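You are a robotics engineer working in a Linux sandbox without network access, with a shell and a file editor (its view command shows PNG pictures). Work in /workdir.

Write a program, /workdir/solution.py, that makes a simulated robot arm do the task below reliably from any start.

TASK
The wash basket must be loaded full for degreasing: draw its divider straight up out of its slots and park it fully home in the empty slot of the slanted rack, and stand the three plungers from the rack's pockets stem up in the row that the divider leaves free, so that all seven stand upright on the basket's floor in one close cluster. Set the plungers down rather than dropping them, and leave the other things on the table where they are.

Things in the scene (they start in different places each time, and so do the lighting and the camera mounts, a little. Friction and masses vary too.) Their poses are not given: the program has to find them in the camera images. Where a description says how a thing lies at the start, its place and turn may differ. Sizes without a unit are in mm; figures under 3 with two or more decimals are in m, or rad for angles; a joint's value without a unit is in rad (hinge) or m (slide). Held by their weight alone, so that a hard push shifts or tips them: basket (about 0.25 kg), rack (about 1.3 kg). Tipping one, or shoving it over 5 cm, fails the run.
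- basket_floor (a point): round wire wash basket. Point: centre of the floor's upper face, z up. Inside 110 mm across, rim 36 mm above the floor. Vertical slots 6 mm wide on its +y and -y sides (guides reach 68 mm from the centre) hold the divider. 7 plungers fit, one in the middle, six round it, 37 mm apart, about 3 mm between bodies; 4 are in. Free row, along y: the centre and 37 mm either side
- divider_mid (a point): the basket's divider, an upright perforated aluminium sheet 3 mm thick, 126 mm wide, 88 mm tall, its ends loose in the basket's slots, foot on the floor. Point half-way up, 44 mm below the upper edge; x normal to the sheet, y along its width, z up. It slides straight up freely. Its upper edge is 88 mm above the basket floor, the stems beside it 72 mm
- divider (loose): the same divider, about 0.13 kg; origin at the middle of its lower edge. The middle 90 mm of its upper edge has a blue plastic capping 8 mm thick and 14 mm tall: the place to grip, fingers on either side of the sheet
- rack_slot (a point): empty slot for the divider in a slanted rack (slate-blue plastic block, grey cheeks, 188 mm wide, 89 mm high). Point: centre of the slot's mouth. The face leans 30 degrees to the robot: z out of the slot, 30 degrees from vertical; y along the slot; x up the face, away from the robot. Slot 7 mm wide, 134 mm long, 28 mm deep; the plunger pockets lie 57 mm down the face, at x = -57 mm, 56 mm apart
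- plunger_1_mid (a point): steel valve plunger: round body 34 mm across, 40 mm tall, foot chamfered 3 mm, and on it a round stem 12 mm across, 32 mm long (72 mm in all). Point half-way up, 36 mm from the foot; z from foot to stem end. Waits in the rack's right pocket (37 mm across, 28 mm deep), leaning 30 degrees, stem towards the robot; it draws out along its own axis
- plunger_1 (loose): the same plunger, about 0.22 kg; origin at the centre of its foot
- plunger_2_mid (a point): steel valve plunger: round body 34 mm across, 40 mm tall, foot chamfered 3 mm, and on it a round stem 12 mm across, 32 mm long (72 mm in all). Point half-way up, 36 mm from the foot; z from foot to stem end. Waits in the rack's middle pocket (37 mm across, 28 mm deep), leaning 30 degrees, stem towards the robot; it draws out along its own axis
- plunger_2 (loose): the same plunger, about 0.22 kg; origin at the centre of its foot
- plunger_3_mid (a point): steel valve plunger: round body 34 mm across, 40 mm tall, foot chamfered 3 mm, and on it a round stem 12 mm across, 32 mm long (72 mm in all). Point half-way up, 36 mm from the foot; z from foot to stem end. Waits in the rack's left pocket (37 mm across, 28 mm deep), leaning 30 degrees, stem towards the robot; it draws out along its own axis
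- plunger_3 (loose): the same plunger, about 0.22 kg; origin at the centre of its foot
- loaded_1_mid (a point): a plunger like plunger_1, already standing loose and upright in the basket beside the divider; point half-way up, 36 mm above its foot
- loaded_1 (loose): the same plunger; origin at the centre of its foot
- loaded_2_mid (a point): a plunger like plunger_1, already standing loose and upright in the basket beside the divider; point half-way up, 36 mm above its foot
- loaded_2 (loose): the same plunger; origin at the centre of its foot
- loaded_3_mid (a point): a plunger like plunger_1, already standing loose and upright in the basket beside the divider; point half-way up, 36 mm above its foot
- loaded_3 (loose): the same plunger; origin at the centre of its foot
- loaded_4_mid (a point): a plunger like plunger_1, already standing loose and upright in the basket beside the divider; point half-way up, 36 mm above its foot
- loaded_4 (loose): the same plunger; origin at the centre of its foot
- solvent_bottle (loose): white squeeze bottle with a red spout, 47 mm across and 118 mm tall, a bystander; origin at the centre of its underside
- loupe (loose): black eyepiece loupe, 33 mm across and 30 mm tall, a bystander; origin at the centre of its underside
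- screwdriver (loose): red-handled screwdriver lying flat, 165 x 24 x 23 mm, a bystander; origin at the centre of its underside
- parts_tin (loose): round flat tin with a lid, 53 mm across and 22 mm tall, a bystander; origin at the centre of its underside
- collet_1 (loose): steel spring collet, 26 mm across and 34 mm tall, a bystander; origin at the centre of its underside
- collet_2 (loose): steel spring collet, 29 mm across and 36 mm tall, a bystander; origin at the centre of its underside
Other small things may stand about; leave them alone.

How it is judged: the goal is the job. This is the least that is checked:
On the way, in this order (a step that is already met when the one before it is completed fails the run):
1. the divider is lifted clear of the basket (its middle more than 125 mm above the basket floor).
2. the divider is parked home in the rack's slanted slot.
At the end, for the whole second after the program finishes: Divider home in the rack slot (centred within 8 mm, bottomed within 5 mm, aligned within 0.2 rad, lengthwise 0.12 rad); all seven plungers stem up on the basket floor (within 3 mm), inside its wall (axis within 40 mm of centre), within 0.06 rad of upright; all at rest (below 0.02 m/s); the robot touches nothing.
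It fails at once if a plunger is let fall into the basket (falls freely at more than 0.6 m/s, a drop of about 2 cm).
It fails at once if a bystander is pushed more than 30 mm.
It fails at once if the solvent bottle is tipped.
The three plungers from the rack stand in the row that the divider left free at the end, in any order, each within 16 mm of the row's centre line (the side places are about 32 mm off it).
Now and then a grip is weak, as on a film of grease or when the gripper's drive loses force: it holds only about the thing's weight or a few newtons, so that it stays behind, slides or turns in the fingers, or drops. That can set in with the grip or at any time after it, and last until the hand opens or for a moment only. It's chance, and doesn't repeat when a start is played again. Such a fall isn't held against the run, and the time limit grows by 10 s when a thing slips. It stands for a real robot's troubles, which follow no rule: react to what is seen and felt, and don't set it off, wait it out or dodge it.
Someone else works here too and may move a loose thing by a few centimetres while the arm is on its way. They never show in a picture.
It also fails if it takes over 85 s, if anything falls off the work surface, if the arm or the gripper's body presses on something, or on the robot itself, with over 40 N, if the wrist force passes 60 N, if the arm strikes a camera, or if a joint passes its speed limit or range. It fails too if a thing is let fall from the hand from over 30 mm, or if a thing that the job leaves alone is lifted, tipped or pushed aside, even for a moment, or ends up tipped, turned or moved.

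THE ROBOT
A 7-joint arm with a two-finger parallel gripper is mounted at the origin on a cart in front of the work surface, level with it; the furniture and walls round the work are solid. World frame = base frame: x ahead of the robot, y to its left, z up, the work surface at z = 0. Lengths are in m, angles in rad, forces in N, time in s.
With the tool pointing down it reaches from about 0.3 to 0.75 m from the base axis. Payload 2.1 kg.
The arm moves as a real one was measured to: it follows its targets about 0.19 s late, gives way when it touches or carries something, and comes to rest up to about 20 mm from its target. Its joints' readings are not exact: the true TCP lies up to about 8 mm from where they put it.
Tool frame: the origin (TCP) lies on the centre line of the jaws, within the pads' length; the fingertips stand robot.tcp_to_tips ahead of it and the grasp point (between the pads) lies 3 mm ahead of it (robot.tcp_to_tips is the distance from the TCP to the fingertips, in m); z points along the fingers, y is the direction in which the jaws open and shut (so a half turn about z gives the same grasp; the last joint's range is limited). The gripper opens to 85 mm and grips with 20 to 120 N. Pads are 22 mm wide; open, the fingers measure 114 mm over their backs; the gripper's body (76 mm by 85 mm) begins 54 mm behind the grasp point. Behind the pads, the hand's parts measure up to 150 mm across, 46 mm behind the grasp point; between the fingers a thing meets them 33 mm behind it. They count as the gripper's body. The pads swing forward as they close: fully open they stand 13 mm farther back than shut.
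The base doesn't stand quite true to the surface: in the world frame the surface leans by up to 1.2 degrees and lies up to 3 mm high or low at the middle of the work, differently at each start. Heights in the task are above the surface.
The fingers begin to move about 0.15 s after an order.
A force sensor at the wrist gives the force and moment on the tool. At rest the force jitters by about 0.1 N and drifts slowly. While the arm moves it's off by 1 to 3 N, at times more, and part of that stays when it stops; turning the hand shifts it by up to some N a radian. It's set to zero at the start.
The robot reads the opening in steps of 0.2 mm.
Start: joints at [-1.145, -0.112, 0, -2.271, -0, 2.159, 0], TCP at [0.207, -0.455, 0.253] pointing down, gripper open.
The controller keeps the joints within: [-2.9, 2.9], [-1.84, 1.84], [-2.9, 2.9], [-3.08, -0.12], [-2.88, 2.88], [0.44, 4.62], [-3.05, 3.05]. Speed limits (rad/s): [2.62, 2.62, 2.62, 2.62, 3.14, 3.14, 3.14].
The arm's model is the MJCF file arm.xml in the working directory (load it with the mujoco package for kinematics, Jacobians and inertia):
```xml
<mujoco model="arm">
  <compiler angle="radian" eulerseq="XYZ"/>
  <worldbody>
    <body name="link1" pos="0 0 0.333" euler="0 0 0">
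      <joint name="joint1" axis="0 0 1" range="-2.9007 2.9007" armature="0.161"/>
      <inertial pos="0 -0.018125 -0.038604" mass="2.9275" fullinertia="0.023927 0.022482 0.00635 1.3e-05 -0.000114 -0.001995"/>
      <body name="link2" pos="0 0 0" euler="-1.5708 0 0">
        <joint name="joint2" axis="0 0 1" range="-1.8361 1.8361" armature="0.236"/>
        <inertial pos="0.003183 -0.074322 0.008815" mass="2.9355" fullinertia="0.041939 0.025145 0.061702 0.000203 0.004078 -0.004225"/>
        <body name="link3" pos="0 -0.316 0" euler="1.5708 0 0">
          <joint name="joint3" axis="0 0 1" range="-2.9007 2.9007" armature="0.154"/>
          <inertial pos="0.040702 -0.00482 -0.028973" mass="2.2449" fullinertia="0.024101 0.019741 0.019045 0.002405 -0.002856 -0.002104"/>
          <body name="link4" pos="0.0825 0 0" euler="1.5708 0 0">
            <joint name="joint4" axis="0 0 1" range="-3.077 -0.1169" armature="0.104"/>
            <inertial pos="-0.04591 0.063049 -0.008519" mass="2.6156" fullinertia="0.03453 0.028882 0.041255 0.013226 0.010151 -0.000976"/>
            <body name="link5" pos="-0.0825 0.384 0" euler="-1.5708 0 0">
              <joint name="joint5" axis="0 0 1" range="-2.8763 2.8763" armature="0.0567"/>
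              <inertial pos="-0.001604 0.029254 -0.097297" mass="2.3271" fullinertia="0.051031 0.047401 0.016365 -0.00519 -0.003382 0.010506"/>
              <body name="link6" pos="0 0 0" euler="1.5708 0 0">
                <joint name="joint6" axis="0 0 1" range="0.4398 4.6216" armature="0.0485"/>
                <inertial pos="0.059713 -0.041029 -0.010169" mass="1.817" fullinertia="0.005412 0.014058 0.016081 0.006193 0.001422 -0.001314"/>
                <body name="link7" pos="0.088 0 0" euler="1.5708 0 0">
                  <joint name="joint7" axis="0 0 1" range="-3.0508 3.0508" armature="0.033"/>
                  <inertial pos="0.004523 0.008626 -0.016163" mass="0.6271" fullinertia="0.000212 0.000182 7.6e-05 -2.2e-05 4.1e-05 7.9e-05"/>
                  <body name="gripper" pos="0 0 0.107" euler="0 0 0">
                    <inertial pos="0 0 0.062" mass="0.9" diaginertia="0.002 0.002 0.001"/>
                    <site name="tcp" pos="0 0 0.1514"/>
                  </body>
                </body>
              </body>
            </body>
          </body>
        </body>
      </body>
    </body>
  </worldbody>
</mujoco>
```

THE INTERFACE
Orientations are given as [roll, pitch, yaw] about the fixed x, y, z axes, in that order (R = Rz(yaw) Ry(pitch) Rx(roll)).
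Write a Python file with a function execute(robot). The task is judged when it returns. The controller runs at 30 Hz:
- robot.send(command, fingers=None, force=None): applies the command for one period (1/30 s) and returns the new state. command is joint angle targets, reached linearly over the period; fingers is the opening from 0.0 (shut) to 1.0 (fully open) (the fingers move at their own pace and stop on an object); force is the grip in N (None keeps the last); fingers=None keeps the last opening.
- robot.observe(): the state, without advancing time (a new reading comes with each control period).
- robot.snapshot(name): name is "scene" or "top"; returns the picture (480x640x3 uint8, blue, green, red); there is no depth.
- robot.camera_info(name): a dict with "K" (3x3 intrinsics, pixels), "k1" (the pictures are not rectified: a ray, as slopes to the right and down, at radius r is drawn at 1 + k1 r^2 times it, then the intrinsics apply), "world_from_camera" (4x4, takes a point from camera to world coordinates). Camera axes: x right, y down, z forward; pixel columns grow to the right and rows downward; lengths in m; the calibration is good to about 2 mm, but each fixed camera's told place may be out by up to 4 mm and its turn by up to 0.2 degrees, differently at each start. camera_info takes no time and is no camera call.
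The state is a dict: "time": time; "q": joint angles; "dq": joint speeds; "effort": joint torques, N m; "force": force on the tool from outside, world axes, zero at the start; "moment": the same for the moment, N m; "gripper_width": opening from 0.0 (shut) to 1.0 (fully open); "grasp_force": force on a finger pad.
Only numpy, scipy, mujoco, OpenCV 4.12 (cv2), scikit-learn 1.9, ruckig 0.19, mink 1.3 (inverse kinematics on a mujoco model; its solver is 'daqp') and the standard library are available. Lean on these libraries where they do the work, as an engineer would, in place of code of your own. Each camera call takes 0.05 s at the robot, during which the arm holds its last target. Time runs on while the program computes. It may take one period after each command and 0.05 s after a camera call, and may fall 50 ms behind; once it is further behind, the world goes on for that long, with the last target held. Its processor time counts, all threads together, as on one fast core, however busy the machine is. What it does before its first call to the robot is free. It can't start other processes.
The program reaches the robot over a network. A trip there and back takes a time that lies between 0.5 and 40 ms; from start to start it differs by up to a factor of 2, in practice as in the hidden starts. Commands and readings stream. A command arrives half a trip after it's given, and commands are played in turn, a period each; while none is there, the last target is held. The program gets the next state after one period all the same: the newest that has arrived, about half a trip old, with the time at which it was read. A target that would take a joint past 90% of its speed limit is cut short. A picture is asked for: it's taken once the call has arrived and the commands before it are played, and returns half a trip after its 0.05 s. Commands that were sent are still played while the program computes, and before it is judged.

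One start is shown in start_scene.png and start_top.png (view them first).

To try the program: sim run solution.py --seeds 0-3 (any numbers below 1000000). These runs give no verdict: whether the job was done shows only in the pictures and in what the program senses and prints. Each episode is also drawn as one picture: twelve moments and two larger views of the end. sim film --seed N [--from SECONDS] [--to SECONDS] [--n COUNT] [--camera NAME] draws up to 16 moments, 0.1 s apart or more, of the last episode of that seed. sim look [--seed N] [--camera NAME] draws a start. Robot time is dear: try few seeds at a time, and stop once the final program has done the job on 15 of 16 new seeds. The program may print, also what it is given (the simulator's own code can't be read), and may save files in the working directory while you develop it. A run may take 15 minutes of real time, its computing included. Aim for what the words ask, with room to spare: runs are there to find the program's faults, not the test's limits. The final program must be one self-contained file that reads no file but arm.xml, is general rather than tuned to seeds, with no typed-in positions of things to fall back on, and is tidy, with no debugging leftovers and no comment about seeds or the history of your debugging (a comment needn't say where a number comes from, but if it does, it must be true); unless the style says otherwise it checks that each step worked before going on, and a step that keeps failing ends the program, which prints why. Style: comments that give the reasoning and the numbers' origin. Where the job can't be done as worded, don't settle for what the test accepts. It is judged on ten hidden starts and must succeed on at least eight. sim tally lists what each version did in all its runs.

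View /workdir/start_scene.png

View /workdir/start_top.png

```bash
cd /workdir; ls -la; sim --help; nproc; python -V; sim tally
```

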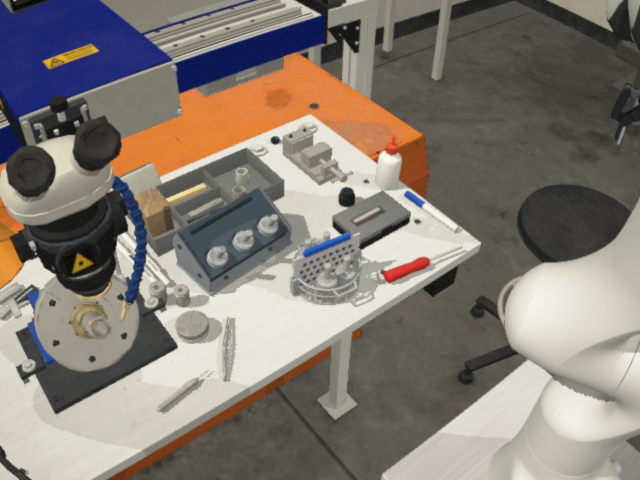

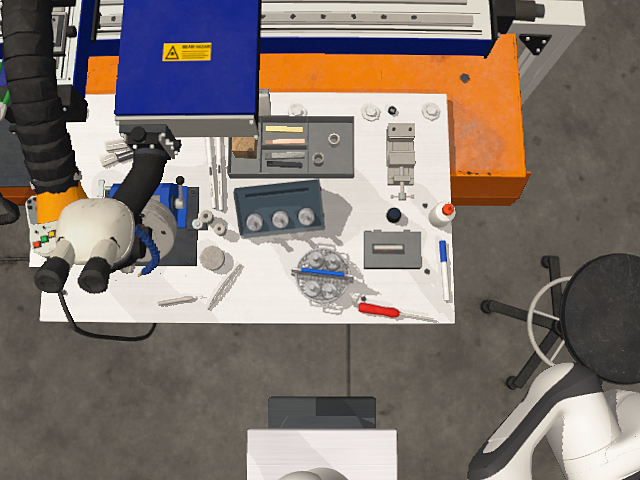

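```text
total 896
drwxr-xr-x  3 agent agent   4096 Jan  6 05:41 .
drwxr-xr-x 23 root  root    4096 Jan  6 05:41 ..
-rw-r--r--  1 agent agent   2518 Jan  1  1970 arm.xml
drwxr-xr-x  2 agent agent   4096 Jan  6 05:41 pics
-rw-r--r--  1 agent agent 463649 Jan  1  1970 start_scene.png
-rw-r--r--  1 agent agent 432211 Jan  1  1970 start_top.png
usage: sim [-h] {run,look,film,tally} ...

positional arguments:
  {run,look,film,tally}

options:
  -h, --help            show this help message and exit
4
Python 3.13.15
no runs yet
```

```bash
cd /workdir; sim run --help; sim look --help; sim film --help; ls pics; pip list 2>/dev/null; python -c "
import cv2
a=cv2.imread('start_top.png')[160:340,200:440]; cv2.imwrite('/tmp/a.png',cv2.resize(a,None,fx=5,fy=5,interpolation=cv2.INTER_CUBIC))
a=cv2.imread('start_scene.png')[160:340,160:400]; cv2.imwrite('/tmp/b.png',cv2.resize(a,None,fx=5,fy=5,interpolation=cv2.INTER_CUBIC))"
```

View /tmp/a.png

View /tmp/b.png

```text
usage: sim run [-h] [--seeds SEEDS] [--film] program

positional arguments:
  program

options:
  -h, --help     show this help message and exit
  --seeds SEEDS
  --film
usage: sim look [-h] [--seed SEED] [--camera CAMERA]

options:
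  -h, --help       show this help message and exit
  --seed SEED
  --camera CAMERA
usage: sim film [-h] [--seed SEED] [--from START] [--to STOP] [--n N]
                [--camera CAMERA]

options:
  -h, --help       show this help message and exit
  --seed SEED
  --from START
  --to STOP
  --n N
  --camera CAMERA
```

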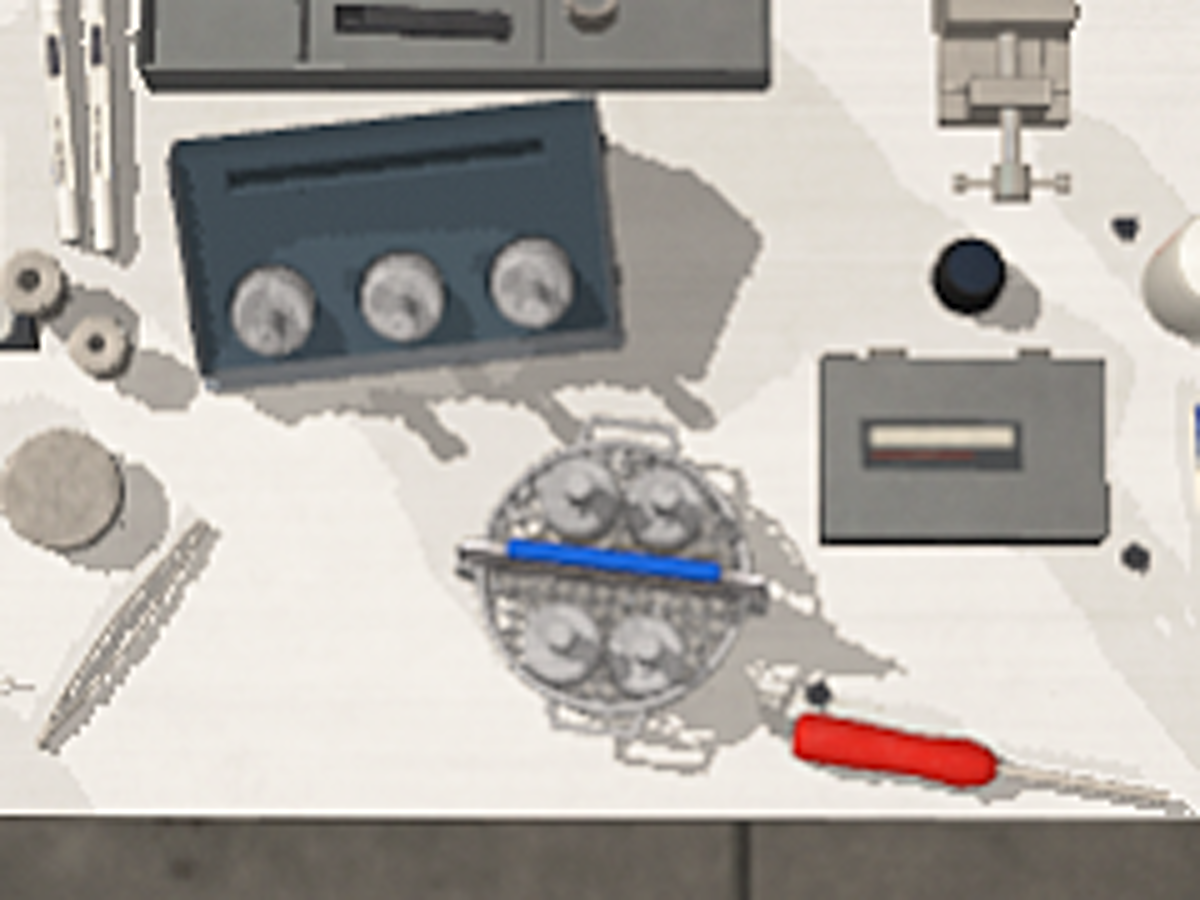

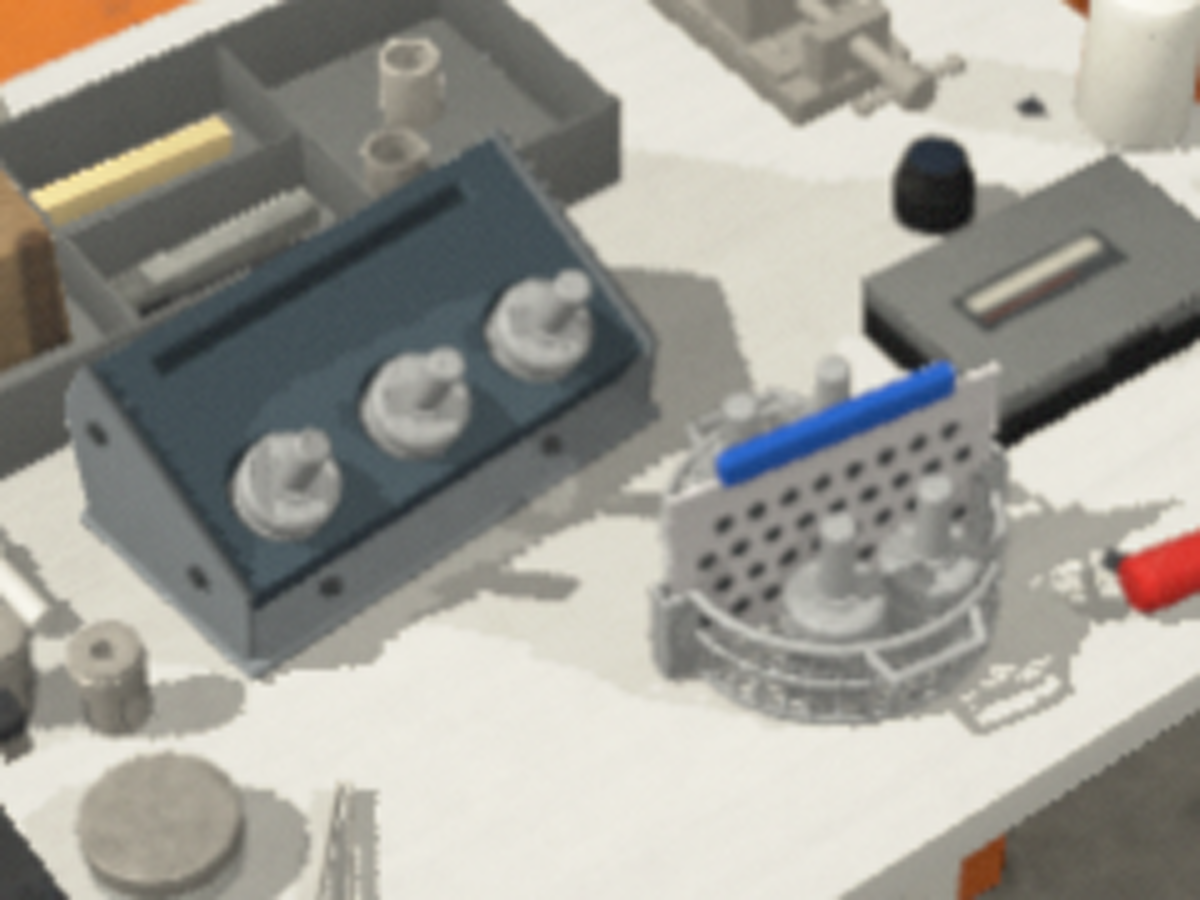

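```bash
cd /workdir; mkdir -p dev data; cat > dev/grab.py <<'E'
import numpy as np, pickle, time, os
def execute(robot):
    d={}
    for n in ("top","scene"):
        d[n+"_info"]=robot.camera_info(n)
        d[n]=[robot.snapshot(n) for _ in range(3)]
    s=robot.observe(); d['s']=s
    print(s, robot.tcp_to_tips, [a for a in dir(robot) if not a.startswith('_')])
    print(d['top_info'],d['scene_info'])
    k=len(os.listdir('data'))
    pickle.dump(d,open(f'data/g{time.time_ns()}.pkl','wb'))
E
time sim run dev/grab.py --seeds 0-7; ls data pics; sim look --seed 0 --camera x
```

```text
seed 0: ran (1.67 s)
  peaks (forces smoothed over 0.04 s; joint_speed as a share of its limit): {'wrist_N': 0.04, 'joint_speed': 0.0}
  printed:
    {'time': 0.3667, 'q': array([-1.14501028e+00, -1.06446961e-01, -1.42268202e-05, -2.26989023e+00,
           -3.05269760e-05,  2.15922708e+00, -1.50071944e-05]), 'dq': array([-9.94957228e-04, -1.08016833e-03,  7.55842622e-04,  5.97013026e-04,
           -2.70984996e-05, -8.16615581e-04, -1.97210974e-03]), 'effort': array([-1.48382000e-01, -2.73971278e+01, -3.05355392e-01,  2.31873930e+01,
            6.68334301e-01,  2.48537940e+00, -2.09706272e-04]), 'force': array([-0.05492078, -0.1004333 , -0.06395022]), 'moment': array([-0.00202532, -0.00407696, -0.00448063]), 'grasp_force': 0.0, 'gripper_width': 1.0002927400468384} 0.022 ['MotionError', 'camera_info', 'observe', 'send', 'snapshot', 'tcp_to_tips']
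    {'K': array([[637.60587169,   0.        , 325.06973022],
           [  0.        , 637.60587169, 243.01033159],
           [  0.        ,   0.        ,   1.        ]]), 'k1': -0.11901982803003915, 'world_from_camera': array([[ 0.00402215, -0.98544577,  0.16994248,  0.31209938],
           [-0.99995441, -0.00249179,  0.00921747,  0.00220987],
           [-0.00865986, -0.16997181, -0.98541087,  1.37394162],
           [ 0.        ,  0.        ,  0.        ,  1.        ]])} {'K': array([[627.81980277,   0.        , 317.87132489],
           [  0.        , 627.81980277, 239.89640684],
           [  0.        ,   0.        ,   1.        ]]), 'k1': -0.21023620561077258, 'world_from_camera': array([[-0.62491913, -0.53761166,  0.56608285, -0.09064516],
           [-0.78017837,  0.45629493, -0.42792131,  0.43379973],
           [-0.02824525, -0.7090618 , -0.70458042,  0.81606922],
           [ 0.        ,  0.        ,  0.        ,  1.        ]])}
seed 1: ran (1.67 s)
  peaks (forces smoothed over 0.04 s; joint_speed as a share of its limit): {'wrist_N': 0.06, 'joint_speed': 0.0}
  printed:
    {'time': 0.3667, 'q': array([-1.14498774e+00, -1.06451645e-01, -3.28043151e-06, -2.26984073e+00,
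            1.57597194e-05,  2.15925983e+00,  5.31691229e-07]), 'dq': array([ 0.00098333, -0.00140214,  0.000324  , -0.00092943, -0.0002951 ,
           -0.00081007, -0.00036621]), 'effort': array([  0.45749271, -27.44525875,   0.31610747,  23.25395758,
             0.54365065,   2.47904224,  -0.0398109 ]), 'force': array([ 0.07430661, -0.03255806, -0.03596488]), 'moment': array([-0.00196208, -0.00613234, -0.00242851]), 'grasp_force': 0.0, 'gripper_width': 1.0002927400468384} 0.022 ['MotionError', 'camera_info', 'observe', 'send', 'snapshot', 'tcp_to_tips']
    {'K': array([[637.60587169,   0.        , 325.06973022],
           [  0.        , 637.60587169, 243.01033159],
           [  0.        ,   0.        ,   1.        ]]), 'k1': -0.11901982803003915, 'world_from_camera': array([[-0.01909041, -0.99140294,  0.12944403,  0.33655798],
           [-0.99979552,  0.01806581, -0.00908512,  0.00755814],
           [ 0.0066685 , -0.129591  , -0.99154511,  1.37136178],
           [ 0.        ,  0.        ,  0.        ,  1.        ]])} {'K': array([[627.81980277,   0.        , 317.87132489],
           [  0.        , 627.81980277, 239.89640684],
           [  0.        ,   0.        ,   1.        ]]), 'k1': -0.21023620561077258, 'world_from_camera': array([[-0.58574641, -0.57516071,  0.57104404, -0.06208208],
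           [-0.81046607,  0.40976651, -0.41861219,  0.46155104],
           [ 0.00677455, -0.70801241, -0.7061675 ,  0.82208258],
           [ 0.        ,  0.        ,  0.        ,  1.        ]])}
seed 2: ran (1.66 s)
  peaks (forces smoothed over 0.04 s; joint_speed as a share of its limit): {'wrist_N': 0.04, 'joint_speed': 0.0}
  printed:
    {'time': 0.3583, 'q': array([-1.14500034e+00, -1.06398480e-01,  3.02744436e-05, -2.26985951e+00,
           -1.24869656e-05,  2.15924112e+00, -3.34243295e-06]), 'dq': array([-2.78697503e-05,  1.25931909e-04,  1.00565340e-04,  1.26038777e-04,
            4.13046749e-04,  8.75081589e-04,  3.74284414e-04]), 'effort': array([ -0.19191238, -27.39056398,  -0.36022429,  23.26907357,
             0.63582133,   2.57598981,   0.03159894]), 'force': array([ 0.03750539, -0.03019865,  0.00751945]), 'moment': array([-0.00616127,  0.00033592,  0.00526223]), 'grasp_force': 0.0, 'gripper_width': 1.0002927400468384} 0.022 ['MotionError', 'camera_info', 'observe', 'send', 'snapshot', 'tcp_to_tips']
    {'K': array([[637.60587169,   0.        , 325.06973022],
           [  0.        , 637.60587169, 243.01033159],
           [  0.        ,   0.        ,   1.        ]]), 'k1': -0.11901982803003915, 'world_from_camera': array([[-0.02872085, -0.98530194,  0.16839   ,  0.29348607],
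           [-0.99936594,  0.03185055,  0.01591405, -0.01985471],
           [-0.02104346, -0.16782617, -0.98559198,  1.39328005],
           [ 0.        ,  0.        ,  0.        ,  1.        ]])} {'K': array([[627.81980277,   0.        , 317.87132489],
           [  0.        , 627.81980277, 239.89640684],
           [  0.        ,   0.        ,   1.        ]]), 'k1': -0.21023620561077258, 'world_from_camera': array([[-0.59566451, -0.56086944,  0.57498632, -0.09783976],
           [-0.80314534,  0.42648142, -0.41601821,  0.42956034],
           [-0.01188908, -0.70960487, -0.70449952,  0.82212954],
           [ 0.        ,  0.        ,  0.        ,  1.        ]])}
seed 3: ran (1.69 s)
  peaks (forces smoothed over 0.04 s; joint_speed as a share of its limit): {'wrist_N': 0.06, 'joint_speed': 0.0}
  printed:
    {'time': 0.3833, 'q': array([-1.14498240e+00, -1.06462104e-01,  4.84862467e-05, -2.26987020e+00,
            1.67741041e-05,  2.15926113e+00,  1.78950828e-05]), 'dq': array([ 0.0002694 ,  0.00036904, -0.00055757,  0.00057006,  0.00085875,
           -0.0006325 , -0.00115246]), 'effort': array([-5.68718214e-01, -2.75767506e+01, -7.15051559e-01,  2.32264056e+01,
            5.42383235e-01,  2.54185696e+00, -1.72875725e-02]), 'force': array([-0.06956916,  0.08456812,  0.02712314]), 'moment': array([ 0.01173249, -0.0030865 , -0.00184311]), 'grasp_force': 0.0, 'gripper_width': 1.0002927400468384} 0.022 ['MotionError', 'camera_info', 'observe', 'send', 'snapshot', 'tcp_to_tips']
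    {'K': array([[637.60587169,   0.        , 325.06973022],
           [  0.        , 637.60587169, 243.01033159],
           [  0.        ,   0.        ,   1.        ]]), 'k1': -0.11901982803003915, 'world_from_camera': array([[-0.01227497, -0.98490509,  0.17265948,  0.28634226],
           [-0.99985598,  0.01411352,  0.00942474, -0.00904591],
           [-0.01171931, -0.17251892, -0.98493649,  1.38327752],
           [ 0.        ,  0.        ,  0.        ,  1.        ]])} {'K': array([[627.81980277,   0.        , 317.87132489],
           [  0.        , 627.81980277, 239.89640684],
           [  0.        ,   0.        ,   1.        ]]), 'k1': -0.21023620561077258, 'world_from_camera': array([[-0.5737659 , -0.56715787,  0.5908677 , -0.10225935],
           [-0.81901798,  0.39600654, -0.41519678,  0.44746665],
           [ 0.00149465, -0.72215703, -0.69172754,  0.8108953 ],
           [ 0.        ,  0.        ,  0.        ,  1.        ]])}
seed 4: ran (1.67 s)
  peaks (forces smoothed over 0.04 s; joint_speed as a share of its limit): {'wrist_N': 0.06, 'joint_speed': 0.0}
  printed:
    {'time': 0.375, 'q': array([-1.14498885e+00, -1.06469792e-01, -2.52700700e-05, -2.26987226e+00,
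            6.60544872e-06,  2.15926466e+00, -7.17370561e-06]), 'dq': array([ 0.00065344, -0.00069347,  0.00014388, -0.00041801, -0.00017861,
           -0.00039516,  0.00085287]), 'effort': array([  0.25781005, -27.62074913,   0.35920014,  23.15279767,
             0.69500572,   2.58036367,   0.0360772 ]), 'force': array([-0.03856067, -0.02505432,  0.00821143]), 'moment': array([-0.00041109, -0.00600176, -0.00620448]), 'grasp_force': 0.0, 'gripper_width': 1.0002927400468384} 0.022 ['MotionError', 'camera_info', 'observe', 'send', 'snapshot', 'tcp_to_tips']
    {'K': array([[637.60587169,   0.        , 325.06973022],
           [  0.        , 637.60587169, 243.01033159],
           [  0.        ,   0.        ,   1.        ]]), 'k1': -0.11901982803003915, 'world_from_camera': array([[-0.03118905, -0.98655457,  0.16042858,  0.33172578],
           [-0.99948332,  0.02953647, -0.01267602,  0.00938181],
           [ 0.00776709, -0.16074104, -0.98696605,  1.37097932],
           [ 0.        ,  0.        ,  0.        ,  1.        ]])} {'K': array([[627.81980277,   0.        , 317.87132489],
           [  0.        , 627.81980277, 239.89640684],
           [  0.        ,   0.        ,   1.        ]]), 'k1': -0.21023620561077258, 'world_from_camera': array([[-0.60106294, -0.57397925,  0.55612154, -0.06949899],
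           [-0.79905453,  0.41824545, -0.43195208,  0.46653942],
           [ 0.01533623, -0.70400182, -0.71003256,  0.84112375],
           [ 0.        ,  0.        ,  0.        ,  1.        ]])}
seed 5: ran (1.69 s)
  peaks (forces smoothed over 0.04 s; joint_speed as a share of its limit): {'wrist_N': 0.04, 'joint_speed': 0.0}
  printed:
    {'time': 0.3833, 'q': array([-1.14502205e+00, -1.06426445e-01, -1.45933397e-05, -2.26984431e+00,
           -4.85871361e-05,  2.15928314e+00, -8.74271816e-06]), 'dq': array([-0.00111113,  0.00045212,  0.00018632, -0.0009854 , -0.00015128,
            0.00057395,  0.00028425]), 'effort': array([ -0.13270544, -27.20468234,  -0.33629103,  23.35229087,
             0.61618088,   2.59461771,  -0.15385596]), 'force': array([-0.05405909,  0.04266351, -0.01738286]), 'moment': array([-3.78207202e-03,  5.67525102e-05,  9.17472245e-03]), 'grasp_force': 0.0, 'gripper_width': 1.0002927400468384} 0.022 ['MotionError', 'camera_info', 'observe', 'send', 'snapshot', 'tcp_to_tips']
    {'K': array([[637.60587169,   0.        , 325.06973022],
           [  0.        , 637.60587169, 243.01033159],
           [  0.        ,   0.        ,   1.        ]]), 'k1': -0.11901982803003915, 'world_from_camera': array([[-0.01831193, -0.98409522,  0.17669539,  0.2899655 ],
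           [-0.99969847,  0.02091291,  0.01286896, -0.01886579],
           [-0.0163595 , -0.17640646, -0.98418145,  1.39419275],
           [ 0.        ,  0.        ,  0.        ,  1.        ]])} {'K': array([[627.81980277,   0.        , 317.87132489],
           [  0.        , 627.81980277, 239.89640684],
           [  0.        ,   0.        ,   1.        ]]), 'k1': -0.21023620561077258, 'world_from_camera': array([[-0.59235867, -0.54065913,  0.59732647, -0.08467914],
           [-0.80534957,  0.41840051, -0.41994413,  0.45526429],
           [-0.02287507, -0.72981417, -0.68326277,  0.81770288],
           [ 0.        ,  0.        ,  0.        ,  1.        ]])}
seed 6: ran (1.68 s)
  peaks (forces smoothed over 0.04 s; joint_speed as a share of its limit): {'wrist_N': 0.06, 'joint_speed': 0.0}
  printed:
    {'time': 0.375, 'q': array([-1.14501820e+00, -1.06411023e-01, -2.21728469e-05, -2.26989839e+00,
            4.40473983e-06,  2.15926465e+00,  7.49642163e-06]), 'dq': array([ 7.62502156e-05,  9.57940784e-04,  3.07889865e-04, -8.36862188e-04,
            1.82182312e-04,  3.25075197e-04, -6.08533647e-04]), 'effort': array([  0.30530808, -27.37406291,   0.23692016,  23.34031289,
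             0.70834922,   2.61177608,  -0.10443449]), 'force': array([-0.03868938, -0.04624501, -0.00723665]), 'moment': array([-0.00351711, -0.00164178, -0.00074617]), 'grasp_force': 0.0, 'gripper_width': 1.0002927400468384} 0.022 ['MotionError', 'camera_info', 'observe', 'send', 'snapshot', 'tcp_to_tips']
    {'K': array([[637.60587169,   0.        , 325.06973022],
           [  0.        , 637.60587169, 243.01033159],
           [  0.        ,   0.        ,   1.        ]]), 'k1': -0.11901982803003915, 'world_from_camera': array([[ 0.02280185, -0.98881219,  0.14741278,  0.31803027],
           [-0.99972289, -0.02168952,  0.00914892, -0.01898168],
           [-0.00584925, -0.14758054, -0.98903274,  1.40000058],
           [ 0.        ,  0.        ,  0.        ,  1.        ]])} {'K': array([[627.81980277,   0.        , 317.87132489],
           [  0.        , 627.81980277, 239.89640684],
           [  0.        ,   0.        ,   1.        ]]), 'k1': -0.21023620561077258, 'world_from_camera': array([[-0.61622288, -0.55187583,  0.56187403, -0.06168162],
           [-0.78751253,  0.4405278 , -0.430998  ,  0.46611986],
           [-0.00966375, -0.70807367, -0.70607244,  0.84640523],
           [ 0.        ,  0.        ,  0.        ,  1.        ]])}
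seed 7: ran (1.71 s)
  peaks (forces smoothed over 0.04 s; joint_speed as a share of its limit): {'wrist_N': 0.06, 'joint_speed': 0.0}
  printed:
    {'time': 0.4, 'q': array([-1.14500319e+00, -1.06460281e-01, -3.11743439e-06, -2.26986998e+00,
            1.29888260e-05,  2.15923532e+00, -2.04402613e-05]), 'dq': array([ 2.01999075e-04, -7.62589253e-05, -5.55669959e-04, -1.49417368e-03,
            2.04050370e-04,  6.38177981e-04, -1.16595262e-03]), 'effort': array([ -0.43655886, -27.35352723,  -0.4862765 ,  23.28505838,
             0.59675242,   2.59922192,   0.03358663]), 'force': array([ 0.05669244, -0.00806222, -0.09496243]), 'moment': array([-0.0015847 ,  0.00068559, -0.00160874]), 'grasp_force': 0.0, 'gripper_width': 1.0002927400468384} 0.022 ['MotionError', 'camera_info', 'observe', 'send', 'snapshot', 'tcp_to_tips']
    {'K': array([[637.60587169,   0.        , 325.06973022],
           [  0.        , 637.60587169, 243.01033159],
           [  0.        ,   0.        ,   1.        ]]), 'k1': -0.11901982803003915, 'world_from_camera': array([[-0.01663232, -0.98682202,  0.16095236,  0.30291126],
           [-0.99982386,  0.0150149 , -0.0112602 , -0.00611498],
           [ 0.00869513, -0.16111129, -0.98689794,  1.36384755],
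           [ 0.        ,  0.        ,  0.        ,  1.        ]])} {'K': array([[627.81980277,   0.        , 317.87132489],
           [  0.        , 627.81980277, 239.89640684],
           [  0.        ,   0.        ,   1.        ]]), 'k1': -0.21023620561077258, 'world_from_camera': array([[-0.5943329 , -0.5280291 ,  0.60659184, -0.11189494],
           [-0.80371459,  0.41669178, -0.42474795,  0.43474827],
           [-0.02848255, -0.7399684 , -0.67203833,  0.8091512 ],
           [ 0.        ,  0.        ,  0.        ,  1.        ]])}
8 run
data:
g1799214151939088776.pkl
g1799214152035667264.pkl
g1799214152389918585.pkl
g1799214152850119157.pkl
g1799214169120025913.pkl
g1799214169747345018.pkl
g1799214171517394195.pkl
g1799214172987010312.pkl

pics:

real	0m38.700s
user	0m0.024s
sys	0m0.008s
refused: cameras: scene, top
```

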